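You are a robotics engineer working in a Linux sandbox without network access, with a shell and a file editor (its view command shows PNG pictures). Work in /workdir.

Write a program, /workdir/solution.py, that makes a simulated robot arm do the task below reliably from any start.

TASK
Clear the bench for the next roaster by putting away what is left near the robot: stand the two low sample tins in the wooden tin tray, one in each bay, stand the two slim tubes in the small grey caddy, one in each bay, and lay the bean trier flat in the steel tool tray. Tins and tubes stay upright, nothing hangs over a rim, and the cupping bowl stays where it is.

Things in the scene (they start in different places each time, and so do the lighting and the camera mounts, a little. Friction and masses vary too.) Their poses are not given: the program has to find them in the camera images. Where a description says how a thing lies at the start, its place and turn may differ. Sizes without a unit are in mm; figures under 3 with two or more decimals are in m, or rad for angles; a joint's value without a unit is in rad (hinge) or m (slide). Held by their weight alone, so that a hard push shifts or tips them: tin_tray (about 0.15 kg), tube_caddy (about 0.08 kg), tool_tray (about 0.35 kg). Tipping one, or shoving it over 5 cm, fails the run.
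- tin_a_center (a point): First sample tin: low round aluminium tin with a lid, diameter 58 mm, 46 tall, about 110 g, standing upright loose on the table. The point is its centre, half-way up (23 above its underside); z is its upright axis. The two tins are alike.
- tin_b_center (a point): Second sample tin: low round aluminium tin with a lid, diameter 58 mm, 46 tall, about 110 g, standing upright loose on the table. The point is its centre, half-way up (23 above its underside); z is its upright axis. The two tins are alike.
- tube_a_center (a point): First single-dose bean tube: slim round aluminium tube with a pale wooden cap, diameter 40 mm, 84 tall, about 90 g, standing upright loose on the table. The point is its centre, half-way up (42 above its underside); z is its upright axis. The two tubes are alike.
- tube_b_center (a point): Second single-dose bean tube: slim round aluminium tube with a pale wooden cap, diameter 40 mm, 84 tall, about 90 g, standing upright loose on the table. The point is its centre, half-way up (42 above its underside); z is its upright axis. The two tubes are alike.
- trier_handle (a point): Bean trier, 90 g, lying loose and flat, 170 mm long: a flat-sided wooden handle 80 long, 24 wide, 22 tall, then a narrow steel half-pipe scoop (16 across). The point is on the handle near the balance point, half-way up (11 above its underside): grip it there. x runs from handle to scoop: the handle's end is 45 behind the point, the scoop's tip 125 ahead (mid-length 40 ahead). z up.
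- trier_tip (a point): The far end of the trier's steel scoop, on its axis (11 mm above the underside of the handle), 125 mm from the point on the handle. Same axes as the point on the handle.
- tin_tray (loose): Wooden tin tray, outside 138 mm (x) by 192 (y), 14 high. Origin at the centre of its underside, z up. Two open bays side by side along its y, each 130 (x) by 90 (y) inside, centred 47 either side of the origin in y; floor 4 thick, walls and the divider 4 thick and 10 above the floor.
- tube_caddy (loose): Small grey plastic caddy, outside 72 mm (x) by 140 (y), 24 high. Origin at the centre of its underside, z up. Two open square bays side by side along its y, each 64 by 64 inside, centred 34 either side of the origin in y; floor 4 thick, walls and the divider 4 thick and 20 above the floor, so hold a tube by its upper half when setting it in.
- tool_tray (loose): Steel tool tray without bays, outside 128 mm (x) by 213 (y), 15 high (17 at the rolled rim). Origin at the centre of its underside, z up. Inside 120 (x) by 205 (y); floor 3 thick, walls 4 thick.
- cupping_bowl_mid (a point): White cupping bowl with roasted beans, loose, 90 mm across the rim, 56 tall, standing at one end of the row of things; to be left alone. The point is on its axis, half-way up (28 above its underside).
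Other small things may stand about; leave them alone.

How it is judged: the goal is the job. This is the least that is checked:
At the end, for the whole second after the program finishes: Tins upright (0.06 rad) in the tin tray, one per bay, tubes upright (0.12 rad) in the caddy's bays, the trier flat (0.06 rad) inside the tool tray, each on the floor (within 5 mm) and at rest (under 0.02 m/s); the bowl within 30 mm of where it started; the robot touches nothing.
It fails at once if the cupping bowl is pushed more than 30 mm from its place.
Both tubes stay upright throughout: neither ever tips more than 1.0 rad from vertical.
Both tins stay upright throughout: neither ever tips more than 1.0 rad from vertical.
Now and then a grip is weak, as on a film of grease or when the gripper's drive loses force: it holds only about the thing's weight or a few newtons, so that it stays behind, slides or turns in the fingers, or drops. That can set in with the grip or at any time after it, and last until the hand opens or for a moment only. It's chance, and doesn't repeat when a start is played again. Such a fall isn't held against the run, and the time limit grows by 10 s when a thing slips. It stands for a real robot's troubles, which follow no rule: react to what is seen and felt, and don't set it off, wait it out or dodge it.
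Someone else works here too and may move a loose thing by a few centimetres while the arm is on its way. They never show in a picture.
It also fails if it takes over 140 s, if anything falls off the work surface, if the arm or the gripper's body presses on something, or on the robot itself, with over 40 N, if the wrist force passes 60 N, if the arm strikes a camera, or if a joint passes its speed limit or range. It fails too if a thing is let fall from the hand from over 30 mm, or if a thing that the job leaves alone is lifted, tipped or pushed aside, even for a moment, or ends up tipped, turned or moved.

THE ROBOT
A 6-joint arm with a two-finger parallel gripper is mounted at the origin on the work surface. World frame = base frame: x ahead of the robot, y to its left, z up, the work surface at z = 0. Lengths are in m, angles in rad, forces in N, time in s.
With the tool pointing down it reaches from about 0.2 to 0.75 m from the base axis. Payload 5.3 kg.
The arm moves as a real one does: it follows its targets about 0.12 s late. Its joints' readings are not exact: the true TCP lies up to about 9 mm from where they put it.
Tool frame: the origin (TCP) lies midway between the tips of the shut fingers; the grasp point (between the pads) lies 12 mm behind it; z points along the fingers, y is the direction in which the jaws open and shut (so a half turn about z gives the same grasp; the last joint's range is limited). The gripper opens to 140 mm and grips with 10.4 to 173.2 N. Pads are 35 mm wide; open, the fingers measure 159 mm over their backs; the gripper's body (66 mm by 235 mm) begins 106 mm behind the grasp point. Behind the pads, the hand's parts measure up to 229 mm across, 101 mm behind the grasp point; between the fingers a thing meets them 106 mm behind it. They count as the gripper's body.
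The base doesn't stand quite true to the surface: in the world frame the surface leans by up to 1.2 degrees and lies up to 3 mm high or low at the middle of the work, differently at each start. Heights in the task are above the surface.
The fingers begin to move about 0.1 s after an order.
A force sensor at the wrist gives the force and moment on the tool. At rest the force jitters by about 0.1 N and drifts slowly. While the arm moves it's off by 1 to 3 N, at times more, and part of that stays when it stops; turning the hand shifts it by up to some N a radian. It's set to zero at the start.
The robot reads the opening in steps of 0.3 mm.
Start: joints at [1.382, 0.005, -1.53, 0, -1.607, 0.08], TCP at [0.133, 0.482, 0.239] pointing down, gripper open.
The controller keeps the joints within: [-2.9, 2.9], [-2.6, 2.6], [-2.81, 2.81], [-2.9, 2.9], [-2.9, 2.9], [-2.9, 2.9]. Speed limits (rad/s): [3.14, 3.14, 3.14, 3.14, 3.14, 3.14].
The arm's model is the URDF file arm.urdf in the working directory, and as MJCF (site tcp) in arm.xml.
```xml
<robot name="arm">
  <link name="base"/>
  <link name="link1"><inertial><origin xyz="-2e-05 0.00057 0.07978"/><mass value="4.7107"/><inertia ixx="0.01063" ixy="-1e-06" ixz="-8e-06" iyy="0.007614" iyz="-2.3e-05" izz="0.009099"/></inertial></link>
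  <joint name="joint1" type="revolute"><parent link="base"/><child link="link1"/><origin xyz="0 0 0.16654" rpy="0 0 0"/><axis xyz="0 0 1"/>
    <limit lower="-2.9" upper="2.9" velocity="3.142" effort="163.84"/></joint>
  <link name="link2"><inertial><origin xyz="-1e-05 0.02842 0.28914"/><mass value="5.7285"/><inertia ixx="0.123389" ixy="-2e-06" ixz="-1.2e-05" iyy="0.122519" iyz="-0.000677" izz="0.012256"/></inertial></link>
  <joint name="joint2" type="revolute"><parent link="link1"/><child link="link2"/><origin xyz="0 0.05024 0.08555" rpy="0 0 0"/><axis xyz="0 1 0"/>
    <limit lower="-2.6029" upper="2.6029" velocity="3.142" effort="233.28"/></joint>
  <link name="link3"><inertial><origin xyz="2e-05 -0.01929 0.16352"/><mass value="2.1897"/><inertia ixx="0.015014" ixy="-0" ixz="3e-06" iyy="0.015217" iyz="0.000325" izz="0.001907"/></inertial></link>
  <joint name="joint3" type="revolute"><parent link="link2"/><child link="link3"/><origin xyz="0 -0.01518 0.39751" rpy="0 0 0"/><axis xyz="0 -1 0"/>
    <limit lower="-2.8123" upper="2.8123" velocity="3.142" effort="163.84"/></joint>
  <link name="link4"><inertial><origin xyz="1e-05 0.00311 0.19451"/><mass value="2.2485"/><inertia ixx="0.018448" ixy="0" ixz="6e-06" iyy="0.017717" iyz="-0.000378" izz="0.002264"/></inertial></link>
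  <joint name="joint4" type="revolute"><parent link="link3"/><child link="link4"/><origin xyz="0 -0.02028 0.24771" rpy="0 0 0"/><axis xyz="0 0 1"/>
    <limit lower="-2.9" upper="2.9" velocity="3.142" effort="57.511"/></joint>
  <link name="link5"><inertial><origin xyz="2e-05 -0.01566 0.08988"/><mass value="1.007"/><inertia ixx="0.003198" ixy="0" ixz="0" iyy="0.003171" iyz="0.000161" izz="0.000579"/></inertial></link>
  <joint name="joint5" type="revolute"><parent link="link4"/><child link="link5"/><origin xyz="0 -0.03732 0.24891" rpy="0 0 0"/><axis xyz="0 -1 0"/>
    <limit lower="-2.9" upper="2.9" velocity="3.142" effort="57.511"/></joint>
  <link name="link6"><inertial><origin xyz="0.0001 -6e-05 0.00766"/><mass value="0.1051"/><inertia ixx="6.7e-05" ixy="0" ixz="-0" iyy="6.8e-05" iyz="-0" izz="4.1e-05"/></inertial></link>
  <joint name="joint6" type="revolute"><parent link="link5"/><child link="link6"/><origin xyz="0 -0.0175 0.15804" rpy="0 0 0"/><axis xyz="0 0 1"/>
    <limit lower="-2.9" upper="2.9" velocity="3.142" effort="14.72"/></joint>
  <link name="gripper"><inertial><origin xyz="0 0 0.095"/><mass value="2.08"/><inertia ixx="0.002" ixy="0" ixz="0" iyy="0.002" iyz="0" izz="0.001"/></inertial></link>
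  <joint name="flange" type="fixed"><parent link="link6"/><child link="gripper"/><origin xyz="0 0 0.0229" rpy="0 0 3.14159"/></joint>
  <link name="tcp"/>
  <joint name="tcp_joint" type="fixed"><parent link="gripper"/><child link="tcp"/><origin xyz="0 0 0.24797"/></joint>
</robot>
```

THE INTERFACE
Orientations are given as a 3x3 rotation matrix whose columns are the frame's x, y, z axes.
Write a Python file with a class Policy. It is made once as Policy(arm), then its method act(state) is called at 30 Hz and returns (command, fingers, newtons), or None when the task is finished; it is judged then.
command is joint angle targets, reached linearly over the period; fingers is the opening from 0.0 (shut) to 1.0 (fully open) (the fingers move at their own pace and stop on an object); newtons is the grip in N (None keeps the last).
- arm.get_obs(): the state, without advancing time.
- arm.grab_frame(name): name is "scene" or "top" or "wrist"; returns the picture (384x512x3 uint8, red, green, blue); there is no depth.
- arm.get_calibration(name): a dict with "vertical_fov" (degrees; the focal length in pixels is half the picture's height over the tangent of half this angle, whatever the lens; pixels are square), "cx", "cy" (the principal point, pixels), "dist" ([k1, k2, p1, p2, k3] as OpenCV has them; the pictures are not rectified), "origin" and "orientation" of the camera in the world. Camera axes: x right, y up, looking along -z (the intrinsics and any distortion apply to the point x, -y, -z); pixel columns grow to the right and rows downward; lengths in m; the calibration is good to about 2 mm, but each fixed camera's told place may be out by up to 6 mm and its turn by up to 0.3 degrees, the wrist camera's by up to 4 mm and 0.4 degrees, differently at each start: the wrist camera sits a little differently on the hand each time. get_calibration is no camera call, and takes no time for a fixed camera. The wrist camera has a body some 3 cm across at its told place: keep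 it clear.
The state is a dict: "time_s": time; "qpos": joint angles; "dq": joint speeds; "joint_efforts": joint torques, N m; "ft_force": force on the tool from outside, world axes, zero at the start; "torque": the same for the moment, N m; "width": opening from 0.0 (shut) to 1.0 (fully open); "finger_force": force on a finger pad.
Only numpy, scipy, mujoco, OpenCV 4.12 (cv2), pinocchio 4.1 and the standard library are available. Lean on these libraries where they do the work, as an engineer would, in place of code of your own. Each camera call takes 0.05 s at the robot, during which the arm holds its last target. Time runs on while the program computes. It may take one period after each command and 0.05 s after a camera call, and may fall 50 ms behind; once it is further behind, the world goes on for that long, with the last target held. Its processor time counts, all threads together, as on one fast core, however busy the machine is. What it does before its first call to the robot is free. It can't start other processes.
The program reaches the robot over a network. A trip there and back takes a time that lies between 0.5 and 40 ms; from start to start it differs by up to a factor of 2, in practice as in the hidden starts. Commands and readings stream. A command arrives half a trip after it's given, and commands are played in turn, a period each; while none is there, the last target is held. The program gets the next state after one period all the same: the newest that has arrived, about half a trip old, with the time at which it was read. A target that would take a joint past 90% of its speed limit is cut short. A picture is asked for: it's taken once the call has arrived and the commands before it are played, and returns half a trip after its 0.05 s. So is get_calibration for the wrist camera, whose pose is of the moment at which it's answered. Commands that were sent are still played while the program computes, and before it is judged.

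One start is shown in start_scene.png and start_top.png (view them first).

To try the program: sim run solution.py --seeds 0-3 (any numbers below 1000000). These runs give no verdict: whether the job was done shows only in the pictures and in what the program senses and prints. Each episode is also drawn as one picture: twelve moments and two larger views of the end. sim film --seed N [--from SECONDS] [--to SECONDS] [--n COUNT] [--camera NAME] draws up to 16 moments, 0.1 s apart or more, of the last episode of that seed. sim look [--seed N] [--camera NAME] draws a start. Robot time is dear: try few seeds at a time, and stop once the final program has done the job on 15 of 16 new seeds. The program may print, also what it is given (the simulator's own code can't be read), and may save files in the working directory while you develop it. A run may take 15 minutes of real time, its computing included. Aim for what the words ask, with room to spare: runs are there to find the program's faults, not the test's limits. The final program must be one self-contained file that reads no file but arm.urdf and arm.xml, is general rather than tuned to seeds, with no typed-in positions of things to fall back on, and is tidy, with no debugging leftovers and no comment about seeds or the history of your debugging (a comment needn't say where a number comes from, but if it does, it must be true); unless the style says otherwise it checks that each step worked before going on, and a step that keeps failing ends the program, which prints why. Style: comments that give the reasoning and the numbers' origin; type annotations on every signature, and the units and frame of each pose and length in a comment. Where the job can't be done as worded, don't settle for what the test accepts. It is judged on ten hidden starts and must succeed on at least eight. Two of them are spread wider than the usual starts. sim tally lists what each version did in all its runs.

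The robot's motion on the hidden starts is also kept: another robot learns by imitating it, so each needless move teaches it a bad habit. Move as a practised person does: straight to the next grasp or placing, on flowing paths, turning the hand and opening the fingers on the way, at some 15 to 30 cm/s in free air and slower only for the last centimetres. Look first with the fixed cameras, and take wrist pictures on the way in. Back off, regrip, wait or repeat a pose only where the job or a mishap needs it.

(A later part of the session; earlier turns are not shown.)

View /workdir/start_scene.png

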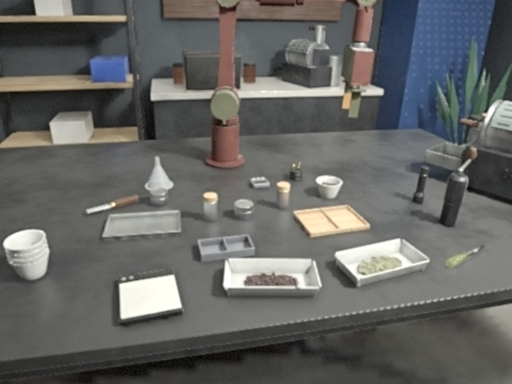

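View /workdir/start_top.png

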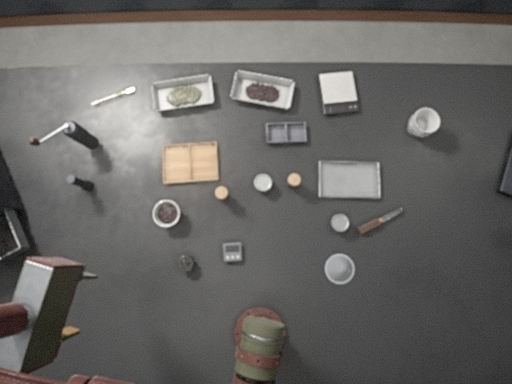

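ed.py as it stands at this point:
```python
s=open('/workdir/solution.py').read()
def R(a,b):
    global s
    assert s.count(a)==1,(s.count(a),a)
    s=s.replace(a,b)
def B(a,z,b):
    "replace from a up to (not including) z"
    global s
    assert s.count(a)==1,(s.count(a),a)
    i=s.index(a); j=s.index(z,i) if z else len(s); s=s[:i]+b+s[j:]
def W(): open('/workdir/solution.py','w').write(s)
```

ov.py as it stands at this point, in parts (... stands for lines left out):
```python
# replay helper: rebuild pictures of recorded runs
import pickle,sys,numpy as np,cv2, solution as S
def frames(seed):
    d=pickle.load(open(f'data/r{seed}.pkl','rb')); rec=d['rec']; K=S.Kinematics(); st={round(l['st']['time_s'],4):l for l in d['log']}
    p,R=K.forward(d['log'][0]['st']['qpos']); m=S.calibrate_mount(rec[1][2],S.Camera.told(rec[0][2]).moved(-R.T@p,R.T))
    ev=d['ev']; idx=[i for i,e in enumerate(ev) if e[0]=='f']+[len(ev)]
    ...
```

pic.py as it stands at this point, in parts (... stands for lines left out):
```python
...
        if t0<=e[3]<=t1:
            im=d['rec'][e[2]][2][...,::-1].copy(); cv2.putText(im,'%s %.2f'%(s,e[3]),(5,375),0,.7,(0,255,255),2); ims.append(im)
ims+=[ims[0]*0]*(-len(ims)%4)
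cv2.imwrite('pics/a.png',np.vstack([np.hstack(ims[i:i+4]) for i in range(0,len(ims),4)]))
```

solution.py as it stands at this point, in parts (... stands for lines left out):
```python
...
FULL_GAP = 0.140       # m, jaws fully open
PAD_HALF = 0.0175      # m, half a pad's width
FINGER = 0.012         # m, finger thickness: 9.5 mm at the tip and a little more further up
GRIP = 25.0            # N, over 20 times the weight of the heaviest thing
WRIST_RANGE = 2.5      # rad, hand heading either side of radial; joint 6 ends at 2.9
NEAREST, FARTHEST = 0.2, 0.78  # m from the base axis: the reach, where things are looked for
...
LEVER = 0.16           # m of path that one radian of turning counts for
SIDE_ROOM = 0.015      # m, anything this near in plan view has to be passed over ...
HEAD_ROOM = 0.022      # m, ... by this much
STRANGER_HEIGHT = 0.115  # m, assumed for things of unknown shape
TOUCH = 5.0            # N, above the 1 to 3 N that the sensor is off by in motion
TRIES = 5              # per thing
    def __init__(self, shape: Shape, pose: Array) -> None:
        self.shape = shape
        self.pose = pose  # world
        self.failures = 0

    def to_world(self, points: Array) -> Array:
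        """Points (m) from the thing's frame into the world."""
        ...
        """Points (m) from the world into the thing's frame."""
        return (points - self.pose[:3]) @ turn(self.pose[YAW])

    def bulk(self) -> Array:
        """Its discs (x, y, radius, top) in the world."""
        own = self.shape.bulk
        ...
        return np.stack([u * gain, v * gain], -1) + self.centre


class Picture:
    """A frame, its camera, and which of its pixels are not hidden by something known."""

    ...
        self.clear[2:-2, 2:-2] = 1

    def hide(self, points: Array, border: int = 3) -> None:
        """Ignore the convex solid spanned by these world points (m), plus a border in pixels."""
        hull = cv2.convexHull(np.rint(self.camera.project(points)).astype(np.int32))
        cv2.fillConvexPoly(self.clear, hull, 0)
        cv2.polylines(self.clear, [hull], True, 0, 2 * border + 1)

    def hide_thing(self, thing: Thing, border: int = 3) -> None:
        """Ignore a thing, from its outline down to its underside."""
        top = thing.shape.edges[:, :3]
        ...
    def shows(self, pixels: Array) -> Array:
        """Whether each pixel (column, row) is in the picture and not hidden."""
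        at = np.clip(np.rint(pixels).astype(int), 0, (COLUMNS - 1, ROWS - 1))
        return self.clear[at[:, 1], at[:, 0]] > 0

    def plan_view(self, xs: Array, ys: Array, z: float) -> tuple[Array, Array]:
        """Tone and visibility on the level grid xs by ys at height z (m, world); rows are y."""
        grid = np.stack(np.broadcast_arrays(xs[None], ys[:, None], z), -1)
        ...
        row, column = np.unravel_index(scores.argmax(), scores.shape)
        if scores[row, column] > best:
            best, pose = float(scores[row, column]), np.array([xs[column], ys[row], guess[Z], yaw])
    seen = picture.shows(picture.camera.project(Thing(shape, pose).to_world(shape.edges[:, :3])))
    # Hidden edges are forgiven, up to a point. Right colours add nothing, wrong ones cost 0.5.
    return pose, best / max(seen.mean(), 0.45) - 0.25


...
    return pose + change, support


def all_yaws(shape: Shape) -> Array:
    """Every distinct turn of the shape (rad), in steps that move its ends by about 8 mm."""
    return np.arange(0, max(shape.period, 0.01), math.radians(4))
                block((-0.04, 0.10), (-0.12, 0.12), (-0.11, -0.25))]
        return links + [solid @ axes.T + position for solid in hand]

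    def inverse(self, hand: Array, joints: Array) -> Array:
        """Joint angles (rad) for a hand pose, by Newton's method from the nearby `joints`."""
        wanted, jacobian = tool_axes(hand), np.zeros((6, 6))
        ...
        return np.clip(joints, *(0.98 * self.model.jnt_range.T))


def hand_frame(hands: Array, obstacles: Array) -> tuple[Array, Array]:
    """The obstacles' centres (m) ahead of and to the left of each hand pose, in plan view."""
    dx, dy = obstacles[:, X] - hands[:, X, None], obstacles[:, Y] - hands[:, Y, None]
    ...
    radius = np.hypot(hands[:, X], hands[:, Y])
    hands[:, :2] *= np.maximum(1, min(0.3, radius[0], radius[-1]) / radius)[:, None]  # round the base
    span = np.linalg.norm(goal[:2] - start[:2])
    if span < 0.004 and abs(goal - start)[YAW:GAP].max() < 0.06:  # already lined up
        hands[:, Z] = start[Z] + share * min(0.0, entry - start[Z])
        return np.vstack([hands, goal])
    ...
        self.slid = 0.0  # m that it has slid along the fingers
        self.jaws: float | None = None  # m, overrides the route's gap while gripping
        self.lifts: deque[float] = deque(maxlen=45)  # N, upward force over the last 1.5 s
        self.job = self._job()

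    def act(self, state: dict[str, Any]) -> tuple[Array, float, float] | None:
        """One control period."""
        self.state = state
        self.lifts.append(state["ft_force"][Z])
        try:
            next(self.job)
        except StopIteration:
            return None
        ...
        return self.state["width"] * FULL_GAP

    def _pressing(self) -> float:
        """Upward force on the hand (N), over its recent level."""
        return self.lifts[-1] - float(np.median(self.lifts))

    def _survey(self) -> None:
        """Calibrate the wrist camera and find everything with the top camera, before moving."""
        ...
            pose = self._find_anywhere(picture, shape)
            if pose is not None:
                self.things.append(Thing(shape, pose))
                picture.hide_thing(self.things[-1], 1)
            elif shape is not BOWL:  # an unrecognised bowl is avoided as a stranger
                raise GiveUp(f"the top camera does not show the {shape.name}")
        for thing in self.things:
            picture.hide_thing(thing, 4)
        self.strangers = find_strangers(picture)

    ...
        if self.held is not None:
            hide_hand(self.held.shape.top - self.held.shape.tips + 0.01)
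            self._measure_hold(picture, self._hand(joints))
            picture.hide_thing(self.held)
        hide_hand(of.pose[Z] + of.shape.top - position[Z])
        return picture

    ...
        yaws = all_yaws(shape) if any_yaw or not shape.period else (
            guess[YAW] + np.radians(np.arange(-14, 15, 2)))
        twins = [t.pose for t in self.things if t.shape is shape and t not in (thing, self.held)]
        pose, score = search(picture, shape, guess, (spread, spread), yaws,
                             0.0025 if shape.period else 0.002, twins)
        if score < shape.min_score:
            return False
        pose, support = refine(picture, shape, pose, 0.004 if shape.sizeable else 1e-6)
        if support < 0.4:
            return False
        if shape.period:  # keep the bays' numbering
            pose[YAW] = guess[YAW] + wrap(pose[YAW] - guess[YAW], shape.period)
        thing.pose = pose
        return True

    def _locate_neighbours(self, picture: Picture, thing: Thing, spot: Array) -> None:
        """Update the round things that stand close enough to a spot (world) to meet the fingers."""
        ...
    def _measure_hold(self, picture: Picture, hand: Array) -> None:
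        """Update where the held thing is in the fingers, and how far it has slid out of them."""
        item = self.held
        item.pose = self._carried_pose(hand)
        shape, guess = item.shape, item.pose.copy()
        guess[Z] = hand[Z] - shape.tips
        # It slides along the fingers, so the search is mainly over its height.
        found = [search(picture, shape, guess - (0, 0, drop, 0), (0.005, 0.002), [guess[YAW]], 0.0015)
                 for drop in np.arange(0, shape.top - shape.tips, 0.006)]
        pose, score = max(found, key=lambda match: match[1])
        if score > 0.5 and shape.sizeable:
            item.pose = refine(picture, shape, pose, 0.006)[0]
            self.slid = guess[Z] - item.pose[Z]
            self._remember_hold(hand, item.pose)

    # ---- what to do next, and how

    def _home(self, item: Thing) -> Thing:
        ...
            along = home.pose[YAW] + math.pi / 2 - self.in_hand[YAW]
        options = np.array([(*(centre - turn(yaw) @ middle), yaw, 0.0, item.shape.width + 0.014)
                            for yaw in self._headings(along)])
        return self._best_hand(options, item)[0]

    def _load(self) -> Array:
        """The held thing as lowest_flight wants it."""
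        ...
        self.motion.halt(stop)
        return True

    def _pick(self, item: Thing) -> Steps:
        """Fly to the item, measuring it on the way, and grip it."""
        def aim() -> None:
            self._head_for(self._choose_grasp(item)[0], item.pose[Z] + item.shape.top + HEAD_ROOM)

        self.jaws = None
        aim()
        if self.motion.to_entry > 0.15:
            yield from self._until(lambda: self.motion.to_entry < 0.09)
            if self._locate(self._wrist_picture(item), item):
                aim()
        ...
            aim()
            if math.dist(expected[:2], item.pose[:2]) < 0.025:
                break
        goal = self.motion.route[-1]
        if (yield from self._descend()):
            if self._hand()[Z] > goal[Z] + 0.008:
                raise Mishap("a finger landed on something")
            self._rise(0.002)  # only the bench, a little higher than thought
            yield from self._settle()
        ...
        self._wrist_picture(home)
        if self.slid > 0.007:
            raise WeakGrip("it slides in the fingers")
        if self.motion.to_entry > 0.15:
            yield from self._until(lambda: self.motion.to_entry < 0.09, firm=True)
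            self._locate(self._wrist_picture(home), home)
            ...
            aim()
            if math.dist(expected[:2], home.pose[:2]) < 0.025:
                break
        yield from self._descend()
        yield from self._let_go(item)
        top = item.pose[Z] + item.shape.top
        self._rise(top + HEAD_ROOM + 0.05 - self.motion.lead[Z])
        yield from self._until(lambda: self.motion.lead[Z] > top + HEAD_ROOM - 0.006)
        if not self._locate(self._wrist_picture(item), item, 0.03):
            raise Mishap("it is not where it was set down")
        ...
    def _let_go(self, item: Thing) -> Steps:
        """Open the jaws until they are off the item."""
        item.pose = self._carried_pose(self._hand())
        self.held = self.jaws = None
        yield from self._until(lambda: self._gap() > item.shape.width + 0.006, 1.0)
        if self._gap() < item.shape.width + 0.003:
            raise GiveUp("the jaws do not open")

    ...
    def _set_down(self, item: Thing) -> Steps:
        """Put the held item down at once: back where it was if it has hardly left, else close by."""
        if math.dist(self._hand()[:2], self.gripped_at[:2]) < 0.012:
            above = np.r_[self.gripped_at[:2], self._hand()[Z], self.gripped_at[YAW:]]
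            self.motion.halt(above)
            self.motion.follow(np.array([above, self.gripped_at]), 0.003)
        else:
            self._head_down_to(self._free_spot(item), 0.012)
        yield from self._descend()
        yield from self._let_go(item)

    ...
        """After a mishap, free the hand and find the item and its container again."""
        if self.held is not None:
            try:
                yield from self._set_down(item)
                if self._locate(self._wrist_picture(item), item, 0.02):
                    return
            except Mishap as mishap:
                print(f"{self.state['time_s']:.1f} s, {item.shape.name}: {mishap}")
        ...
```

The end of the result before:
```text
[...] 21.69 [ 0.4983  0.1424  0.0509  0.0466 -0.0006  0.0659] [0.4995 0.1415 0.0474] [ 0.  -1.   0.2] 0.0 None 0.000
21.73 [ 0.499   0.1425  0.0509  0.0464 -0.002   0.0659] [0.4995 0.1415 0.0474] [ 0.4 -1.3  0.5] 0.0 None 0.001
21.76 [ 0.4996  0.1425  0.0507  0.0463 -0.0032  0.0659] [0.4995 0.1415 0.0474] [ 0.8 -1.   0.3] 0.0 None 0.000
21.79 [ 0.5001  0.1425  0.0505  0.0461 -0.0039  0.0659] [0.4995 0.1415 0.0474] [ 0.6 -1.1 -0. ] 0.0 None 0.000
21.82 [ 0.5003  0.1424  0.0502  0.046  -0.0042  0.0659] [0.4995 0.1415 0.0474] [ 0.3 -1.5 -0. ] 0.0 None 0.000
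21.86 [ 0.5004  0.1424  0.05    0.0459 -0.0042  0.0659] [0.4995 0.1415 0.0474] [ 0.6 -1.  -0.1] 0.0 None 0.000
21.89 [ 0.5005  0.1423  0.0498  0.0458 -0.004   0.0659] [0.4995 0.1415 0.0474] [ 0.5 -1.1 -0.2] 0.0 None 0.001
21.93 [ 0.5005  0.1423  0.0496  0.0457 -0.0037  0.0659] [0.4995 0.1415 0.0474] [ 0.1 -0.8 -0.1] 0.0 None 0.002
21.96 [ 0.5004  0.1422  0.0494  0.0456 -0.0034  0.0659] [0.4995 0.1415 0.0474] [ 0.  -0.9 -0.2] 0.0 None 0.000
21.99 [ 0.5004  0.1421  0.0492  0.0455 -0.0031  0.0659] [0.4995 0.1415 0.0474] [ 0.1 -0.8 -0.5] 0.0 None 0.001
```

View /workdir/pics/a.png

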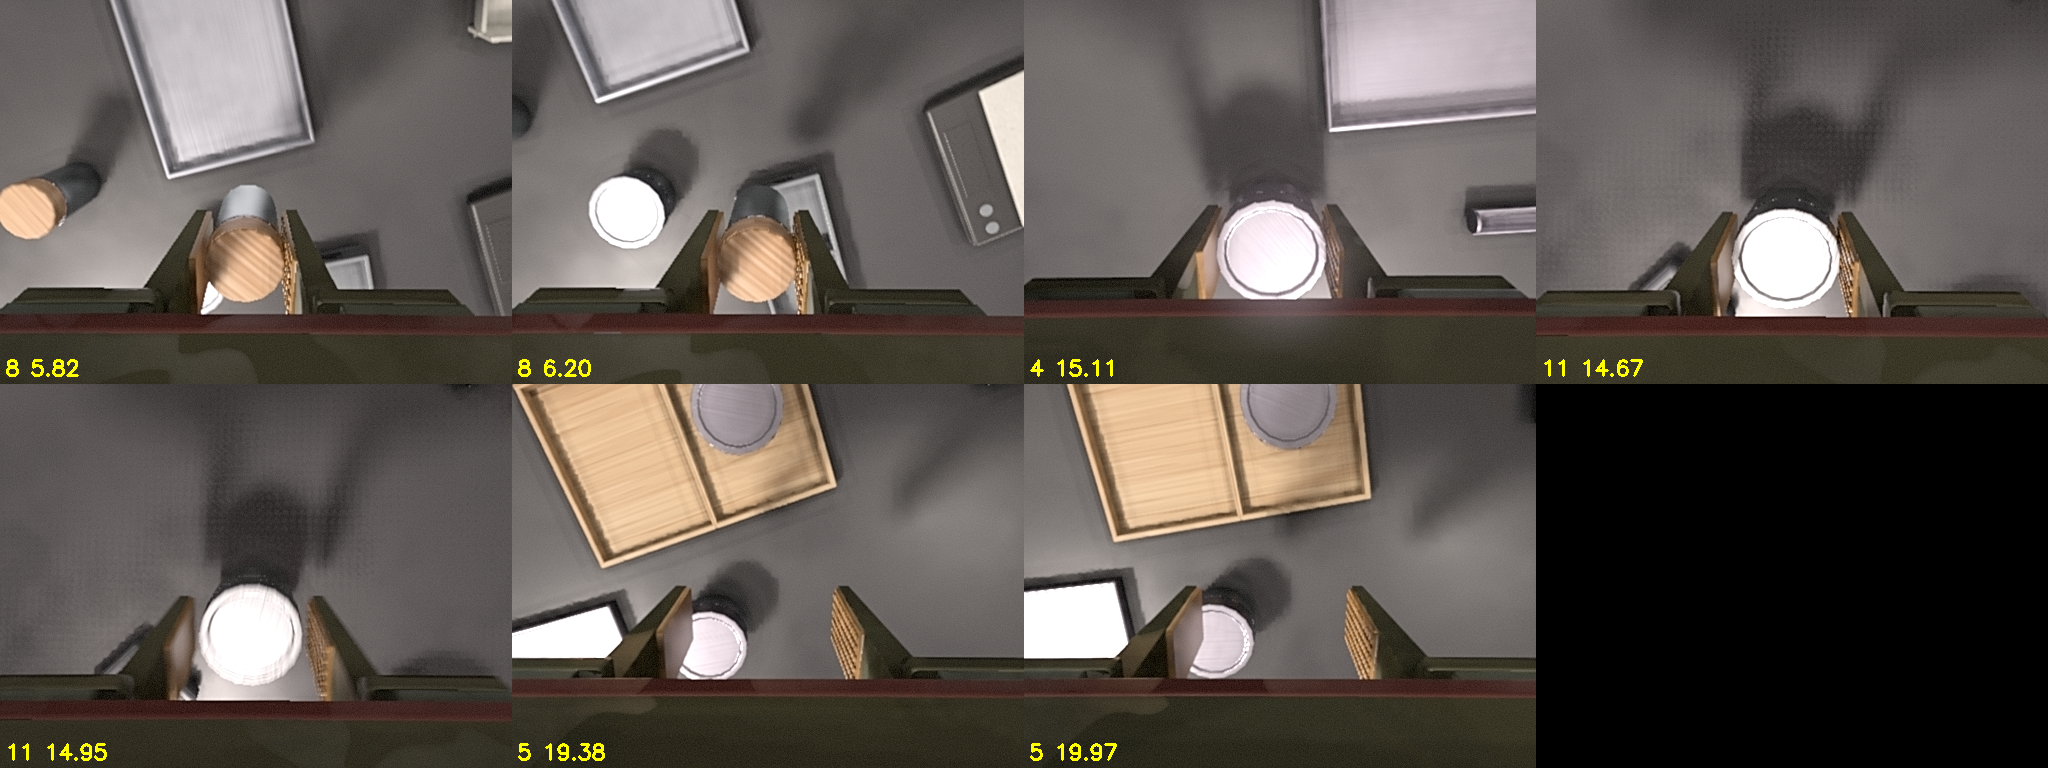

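```bash
cd /workdir; python - <<'E'
from ed import *
B('class Picture:','    def hide(','''class View:
    """A camera, and which of its pixels are not hidden by something known."""

    def __init__(self, camera: Camera) -> None:
        self.camera = camera
        self.clear = np.zeros((ROWS, COLUMNS), np.uint8)
        self.clear[2:-2, 2:-2] = 1

''')
R("spanned by these world points (m), plus","spanned by these points (m), plus")
R('''        return self.clear[at[:, 1], at[:, 0]] > 0

''','''        return self.clear[at[..., 1], at[..., 0]] > 0

    def share_shown(self, thing: Thing) -> float:
        """The share of a thing's outline that is in sight."""
        return self.shows(self.camera.project(thing.to_world(thing.shape.edges[:, :3]))).mean()


class Picture(View):
    """A frame, prepared for matching."""

    def __init__(self, frame: Array, camera: Camera) -> None:
        super().__init__(camera)
        self.colour = cv2.GaussianBlur(frame.astype(np.float32), (0, 0), 0.75)
        # Logarithms make contrast independent of the lighting: brightness, and red over blue.
        mix = np.array([[1 / 3, 1 / 3, 1 / 3], [1, 0, -1]], np.float32)
        self.tone = cv2.transform(cv2.log(self.colour + 10), mix)
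        self.grey = float(np.percentile(self.tone[:280:8, ::8, 1], 30))  # the bench's own tint

''')
R('''    seen = picture.shows(picture.camera.project(Thing(shape, pose).to_world(shape.edges[:, :3])))
''','')
R("max(seen.mean(), 0.45)","max(picture.share_shown(Thing(shape, pose)), 0.4)")
R('''def all_yaws''','''def locate(picture: Picture, shape: Shape, guess: Array, spread: float, yaws: Iterable[float],
           taken: Sequence[Array]) -> Array | None:
    """A thing's pose (world) in a wrist picture, within `spread` (m) of the guess, if it shows."""
    pose, score = search(picture, shape, guess, (spread, spread), yaws,
                         0.0025 if shape.period else 0.002, taken)
    if score < shape.min_score:
        return None
    # The coarse match can be one edge off where several run side by side. So the fine fit starts
    # from the guess as well, and if need be from all round the match; the best supported wins.
    starts = [pose, guess] if math.dist(pose[:2], guess[:2]) < 0.02 else [pose]
    z_sigma = 0.004 if shape.sizeable else 1e-6
    fits = [refine(picture, shape, start, z_sigma) for start in starts]
    if max(support for _, support in fits) < 0.8:
        fits += [refine(picture, shape, pose + np.r_[turn(pose[YAW]) @ shift, 0], z_sigma)
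                 for shift in block((-0.003, 0.003), (-0.003, 0.003), [0])]
    pose, support = max(fits, key=lambda fit: fit[1])
    enough = picture.share_shown(Thing(shape, pose)) > (0.25 if shape.period else 0.5)
    return pose if enough and support > 0.55 else None


def all_yaws''')
B("        pose, score = search(picture, shape, guess, (spread, spread), yaws,\n                             0.0025","        if shape.period:  # keep",'''        pose = locate(picture, shape, guess, spread, yaws, twins)
        if pose is None:
            return False
''')
R('''        thing.pose = pose
        return True
''','''        # The top camera and the arm disagree by some mm, much the same for things close together.
        shift = pose[:2] - thing.pose[:2]
        if not thing.seen_close and np.linalg.norm(shift) < 0.013:
            for other in self.things:
                if not other.seen_close:
                    other.pose[:2] += shift
        thing.pose, thing.seen_close = pose, True
        return True

    def _sight(self, thing: Thing, hands: Array) -> Array:
        """The share of a thing's outline that the wrist camera would see from each hand pose."""
        view = View(self.mount)
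        for solid in hand_solids(self._gap(), 0.0):
            view.hide(solid)
        if self.held is not None:
            view.hide_thing(Thing(self.held.shape, self.in_hand), axes=(1, -1, -1))
        points = thing.to_world(thing.shape.edges[::3, :3])
        in_tool = np.array([(points - hand[:3]) @ tool_axes(hand) for hand in hands])
        return view.shows(self.mount.project(in_tool)).mean(1)
''')
R("view.hide_thing(Thing(self.held.shape, self.in_hand), axes=(1, -1, -1))","view.hide(Thing(self.held.shape, self.in_hand).solid() * (1, -1, -1))")
B("    def hide_thing","    def shows","")
R('''    def bulk(self)''','''    def solid(self) -> Array:
        """World points (m) that span it, from its outline down to its underside."""
        top = self.shape.edges[:, :3]
        return self.to_world(np.vstack([top, top * (1, 1, 0)]))

    def bulk(self)''')
R("picture.hide_thing(self.things[-1], 1)","picture.hide(self.things[-1].solid(), 1)")
R("picture.hide_thing(thing, 4)","picture.hide(thing.solid(), 4)")
R("            picture.hide_thing(self.held)\n","""            picture.hide(self.held.solid())
        if of.shape.bays:
            for other in self.things:
                if other.shape.home and other is not self.held:
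                    picture.hide(other.solid())
""")
R("        self.failures = 0\n","        self.seen_close = False  # by the wrist camera\n        self.failures = 0\n")
B("        item.pose = self._carried_pose(hand)\n        shape, guess","    # ---- what to do next",'''        item.pose = self._carried_pose(hand)
        shape, z_sigma = item.shape, 0.003 if item.shape.sizeable else 1e-6
        pose, support = refine(picture, shape, item.pose, z_sigma)
        if support < 0.75 and shape.sizeable:  # not where it was: try further down the fingers
            pose, support = max(
                (refine(picture, shape, item.pose - drop * np.eye(4)[Z], z_sigma)
                 for drop in np.arange(-0.004, shape.top - shape.tips, 0.004)), key=lambda fit: fit[1])
        if support > 0.7:
            item.pose, self.slid = pose, hand[Z] - shape.tips - pose[Z]
            self._remember_hold(hand, pose)

''')
# touch
R('''        self.lifts.append(state["ft_force"][Z])
''','''        self.lifts.append(state["ft_force"][Z])
        self.climbs.append(self.kinematics.jacobian(state["qpos"])[Z] @ state["dq"])
''')
R('''        self.job = self._job()''','''        self.climbs: deque[float] = deque(maxlen=3)  # m/s, the TCP's upward speed
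        self.job = self._job()''')
R('''        """Upward force on the hand (N), over its recent level."""
        return self.lifts[-1] - float(np.median(self.lifts))
''','''        """Upward force on the hand (N) over its recent level, less what speeding down can fake."""
        inertia = HAND_MASS * np.diff(self.climbs).min(initial=0.0) / PERIOD
        return self.lifts[-1] - float(np.median(self.lifts)) + inertia
''')
R("GRIP = 25.0","HAND_MASS = 2.3        # kg beyond the force sensor: the gripper's 2.08, a load and a margin\nGRIP = 25.0")
B("    def inverse(self","def hand_frame",'''    def jacobian(self, joints: Array) -> Array:
        """The TCP's linear and angular velocity in the world per joint speed."""
        self.forward(joints)
        mujoco.mj_comPos(self.model, self.data)
        jacobian = np.zeros((6, 6))
        mujoco.mj_jacSite(self.model, self.data, jacobian[:3], jacobian[3:], 0)
        return jacobian

    def inverse(self, hand: Array, joints: Array) -> Array:
        """Joint angles (rad) for a hand pose, by Newton's method from the nearby `joints`."""
        for _ in range(3):
            position, axes = self.forward(joints)
            error = np.r_[hand[:3] - position, cv2.Rodrigues(tool_axes(hand) @ axes.T)[0].ravel()]
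            jacobian = self.jacobian(joints)
            joints = joints + np.linalg.solve(jacobian.T @ jacobian + 1e-5 * np.eye(6),
                                              jacobian.T @ error)
        return np.clip(joints, *(0.98 * self.model.jnt_range.T))


''')
R("if span < 0.004 and abs(goal - start)[YAW:GAP].max() < 0.06:  # already lined up","if span < LINED_UP and abs(goal - start)[YAW:GAP].max() < 0.11 and rise <= start[Z]:")
R("STRANGER_HEIGHT = ","LINED_UP = 0.011       # m, a correction that fits into the room beside the pads\nSTRANGER_HEIGHT = ")
R('''        return self._best_hand(options, item)[0]
''','''        # A heading from which the container is hidden is worth a good turn to avoid.
        sight = self._sight(home, options + 0.06 * np.eye(6)[Z])
        return self._best_hand(options, item, 8 * np.maximum(0, 0.55 - sight))[0]
''')
B("        self.jaws = None\n        aim()\n","        goal = self.motion.route[-1]",'''        self.jaws = None
        aim()
        yield from self._home_in(item, aim)
''')
R('''    def _pick(self''','''    def _home_in(self, target: Thing, aim: Callable[[], None]) -> Steps:
        """Measure the target twice while flying in, and `aim` anew each time.

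        The second look is at the top of the descent. It is repeated only if it fails, or if the
        target is so far from where it was that the first sight of it was askew.
        """
        firm = self.held is not None
        if self.motion.to_entry > 0.15:
            yield from self._until(lambda: self.motion.to_entry < 0.08, firm=firm)
            in_sight = self._sight(target, self._hand()[None])[0] > 0.6
            if in_sight and self._locate(self._wrist_picture(target), target):
                aim()
            yield from self._until(lambda: self.motion.to_entry < 0.03, firm=firm)
        yield from self._until(lambda: self.motion.to_entry < -0.008 or not self.motion.left)
        for back_off in (0.0, 0.02, 0.06):
            expected, picture = target.pose, self._wrist_picture(target)
            if not self._locate(picture, target):
                self._rise(back_off + 0.008)
                yield from self._settle()
                continue
            self._note_height(target)
            self._locate_neighbours(picture, target, self.motion.route[-1])
            aim()
            if math.dist(expected[:2], target.pose[:2]) < 0.03:
                return
            yield from self._until(lambda: self.motion.to_entry < -0.008)
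        raise Mishap(f"the {target.shape.name} is not where it was")

    def _pick(self''')
B("        if self.motion.to_entry > 0.15:\n            yield from self._until(lambda: self.motion.to_entry < 0.09, firm=True)","        yield from self._descend()\n        yield from self._let_go(item)\n        top","        yield from self._home_in(home, aim)\n")
B("            above = np.r_[","        else:\n            self._head_down_to(self._free",'''            self.motion.halt(self.motion.command)
            self.motion.follow(np.array([self.motion.lead, self.gripped_at]), 0.003)
''')
R('''            try:
                yield from self._set_down(item)
                if self''','''            try:
                yield from self._set_down(item)
                if self''')
R("lambda: self.motion.lead[Z] > top + HEAD_ROOM - 0.006","lambda: self.motion.lead[Z] > top + HEAD_ROOM")
W()
E
cat > t6.py <<'E'
# replay: locate every container/item in all recorded frames from a perturbed prior
import solution as S,numpy as np,cv2,pickle,time
from ov import frames
rng=np.random.default_rng(0); ims=[]; stat={}
SH={s.name:s for s in (S.TIN_TRAY,S.CADDY,S.TOOL_TRAY,S.TIN,S.TUBE,S.TRIER)}
for seed in range(12):
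    fr=list(frames(seed)); res={}
    d=pickle.load(open(f'data/r{seed}.pkl','rb')); top={e[1]:e[2] for e in d['ev'][:25] if e[0]=='r' and SH.get(e[1],S.TIN).bays}
    for t,im,cam,p,R,l,ev in fr:
        pic=S.Picture(im,cam)
        for so in S.hand_solids(l['hand'][5],0): pic.hide(so@R.T+p,2)
        if l['held']: pic.hide(S.Thing(SH[l['held']],np.r_[l['hand'][:3]+S.turn(l['hand'][3])@l['inh'][:3],l['hand'][3]+l['inh'][3]]).solid())
        for n,g in top.items():
            g=g+(0,0,.006,0); sh=SH[n]; v=pic.share_shown(S.Thing(sh,g))
            if v<.25: continue
            t0=time.process_time(); r=S.locate(pic,sh,g,.06,g[3]+np.radians(np.arange(-14,15,2)),[]); dt=time.process_time()-t0
            res.setdefault(n,[]).append((t,v,r,pic,im,dt))
    for n,L in res.items():
        good=[x[2] for x in L if x[2] is not None]
        if not good: print(seed,n,'none'); continue
        ref=np.median(good,0)
        for t,v,r,pic,im,dt in L:
            e=np.nan if r is None else np.hypot(*(r-ref)[:2])*1000
            stat.setdefault(n,[]).append((v,e,dt))
            if v>.35 and not e<6:
                print(seed,n,'%.1f vis %.2f err %.1f'%(t,v,e),len(good))
                o=im[:320,:,::-1].copy()
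                for q in pic.camera.project(S.Thing(SH[n],ref if r is None else r).to_world(SH[n].rim[:,:3])): cv2.circle(o,(int(q[0]+.5),int(q[1]+.5)),1,(0,0,255) if r is None else (255,0,0),-1)
                cv2.putText(o,'%d %.1f'%(seed,t),(5,315),0,.7,(0,255,255),2); ims.append(o)
for n,v in stat.items():
    v=np.array(v)
    for a,b in((.25,.35),(.35,.5),(.5,.7),(.7,1.1)):
        k=v[(v[:,0]>=a)&(v[:,0]<b)]; print(n,a,len(k),'miss',np.isnan(k[:,1]).sum(),'err med %.1f max %.1f'%(np.nanmedian(k[:,1]),np.nanmax(k[:,1])),'cpu %.3f'%k[:,2].mean())
ims=ims[:20]; ims+=[ims[0]*0]*(-len(ims)%4)
cv2.imwrite('pics/a.png',np.vstack([np.hstack(ims[i:i+4]) for i in range(0,len(ims),4)]))
E
OMP_NUM_THREADS=1 python t6.py
```

View /workdir/pics/a.png

```text
0 caddy 19.2 vis 0.57 err nan 9
1 tool tray 2.7 vis 0.71 err 10.5 8
3 caddy 18.3 vis 0.39 err 22.7 11
3 caddy 19.9 vis 0.38 err nan 11
3 caddy 19.9 vis 0.38 err nan 11
3 caddy 22.6 vis 0.36 err nan 11
3 caddy 25.6 vis 0.39 err nan 11
3 tool tray 7.2 vis 0.42 err 11.9 12
3 tool tray 30.6 vis 0.45 err 13.9 12
5 tool tray 31.0 vis 0.42 err 23.9 8
5 caddy 15.3 vis 0.39 err nan 10
7 tin tray 18.6 vis 0.71 err 7.7 15
7 tool tray 31.2 vis 0.43 err 23.8 3
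9 caddy 15.8 vis 0.66 err 25.3 11
10 tin tray 15.2 vis 0.38 err 8.3 13
11 tool tray 5.7 vis 0.49 err nan 9
11 tool tray 22.2 vis 0.56 err nan 9
11 tool tray 32.5 vis 0.51 err nan 9
11 tool tray 32.9 vis 0.63 err nan 9
11 caddy 9.6 vis 0.42 err nan 7
11 caddy 12.9 vis 0.90 err nan 7
11 tin tray 22.2 vis 0.51 err nan 8
11 tin tray 24.5 vis 0.88 err nan 8
11 tin tray 26.8 vis 0.79 err nan 8
11 tin tray 28.5 vis 0.44 err 8.2 8
tin tray 0.25 28 miss 7 err med 1.2 max 3.4 cpu 0.060
tin tray 0.35 36 miss 0 err med 0.9 max 8.3 cpu 0.060
tin tray 0.5 49 miss 1 err med 0.7 max 4.7 cpu 0.059
tin tray 0.7 27 miss 2 err med 0.7 max 7.7 cpu 0.060
tool tray 0.25 45 miss 9 err med 1.6 max 13.4 cpu 0.067
tool tray 0.35 45 miss 1 err med 1.6 max 23.9 cpu 0.068
tool tray 0.5 20 miss 3 err med 1.8 max 6.0 cpu 0.075
tool tray 0.7 3 miss 0 err med 4.0 max 10.5 cpu 0.090
caddy 0.25 13 miss 5 err med 1.5 max 6.4 cpu 0.054
caddy 0.35 27 miss 6 err med 1.0 max 22.7 cpu 0.049
caddy 0.5 26 miss 1 err med 0.6 max 25.3 cpu 0.049
caddy 0.7 52 miss 1 err med 0.5 max 5.3 cpu 0.047
```

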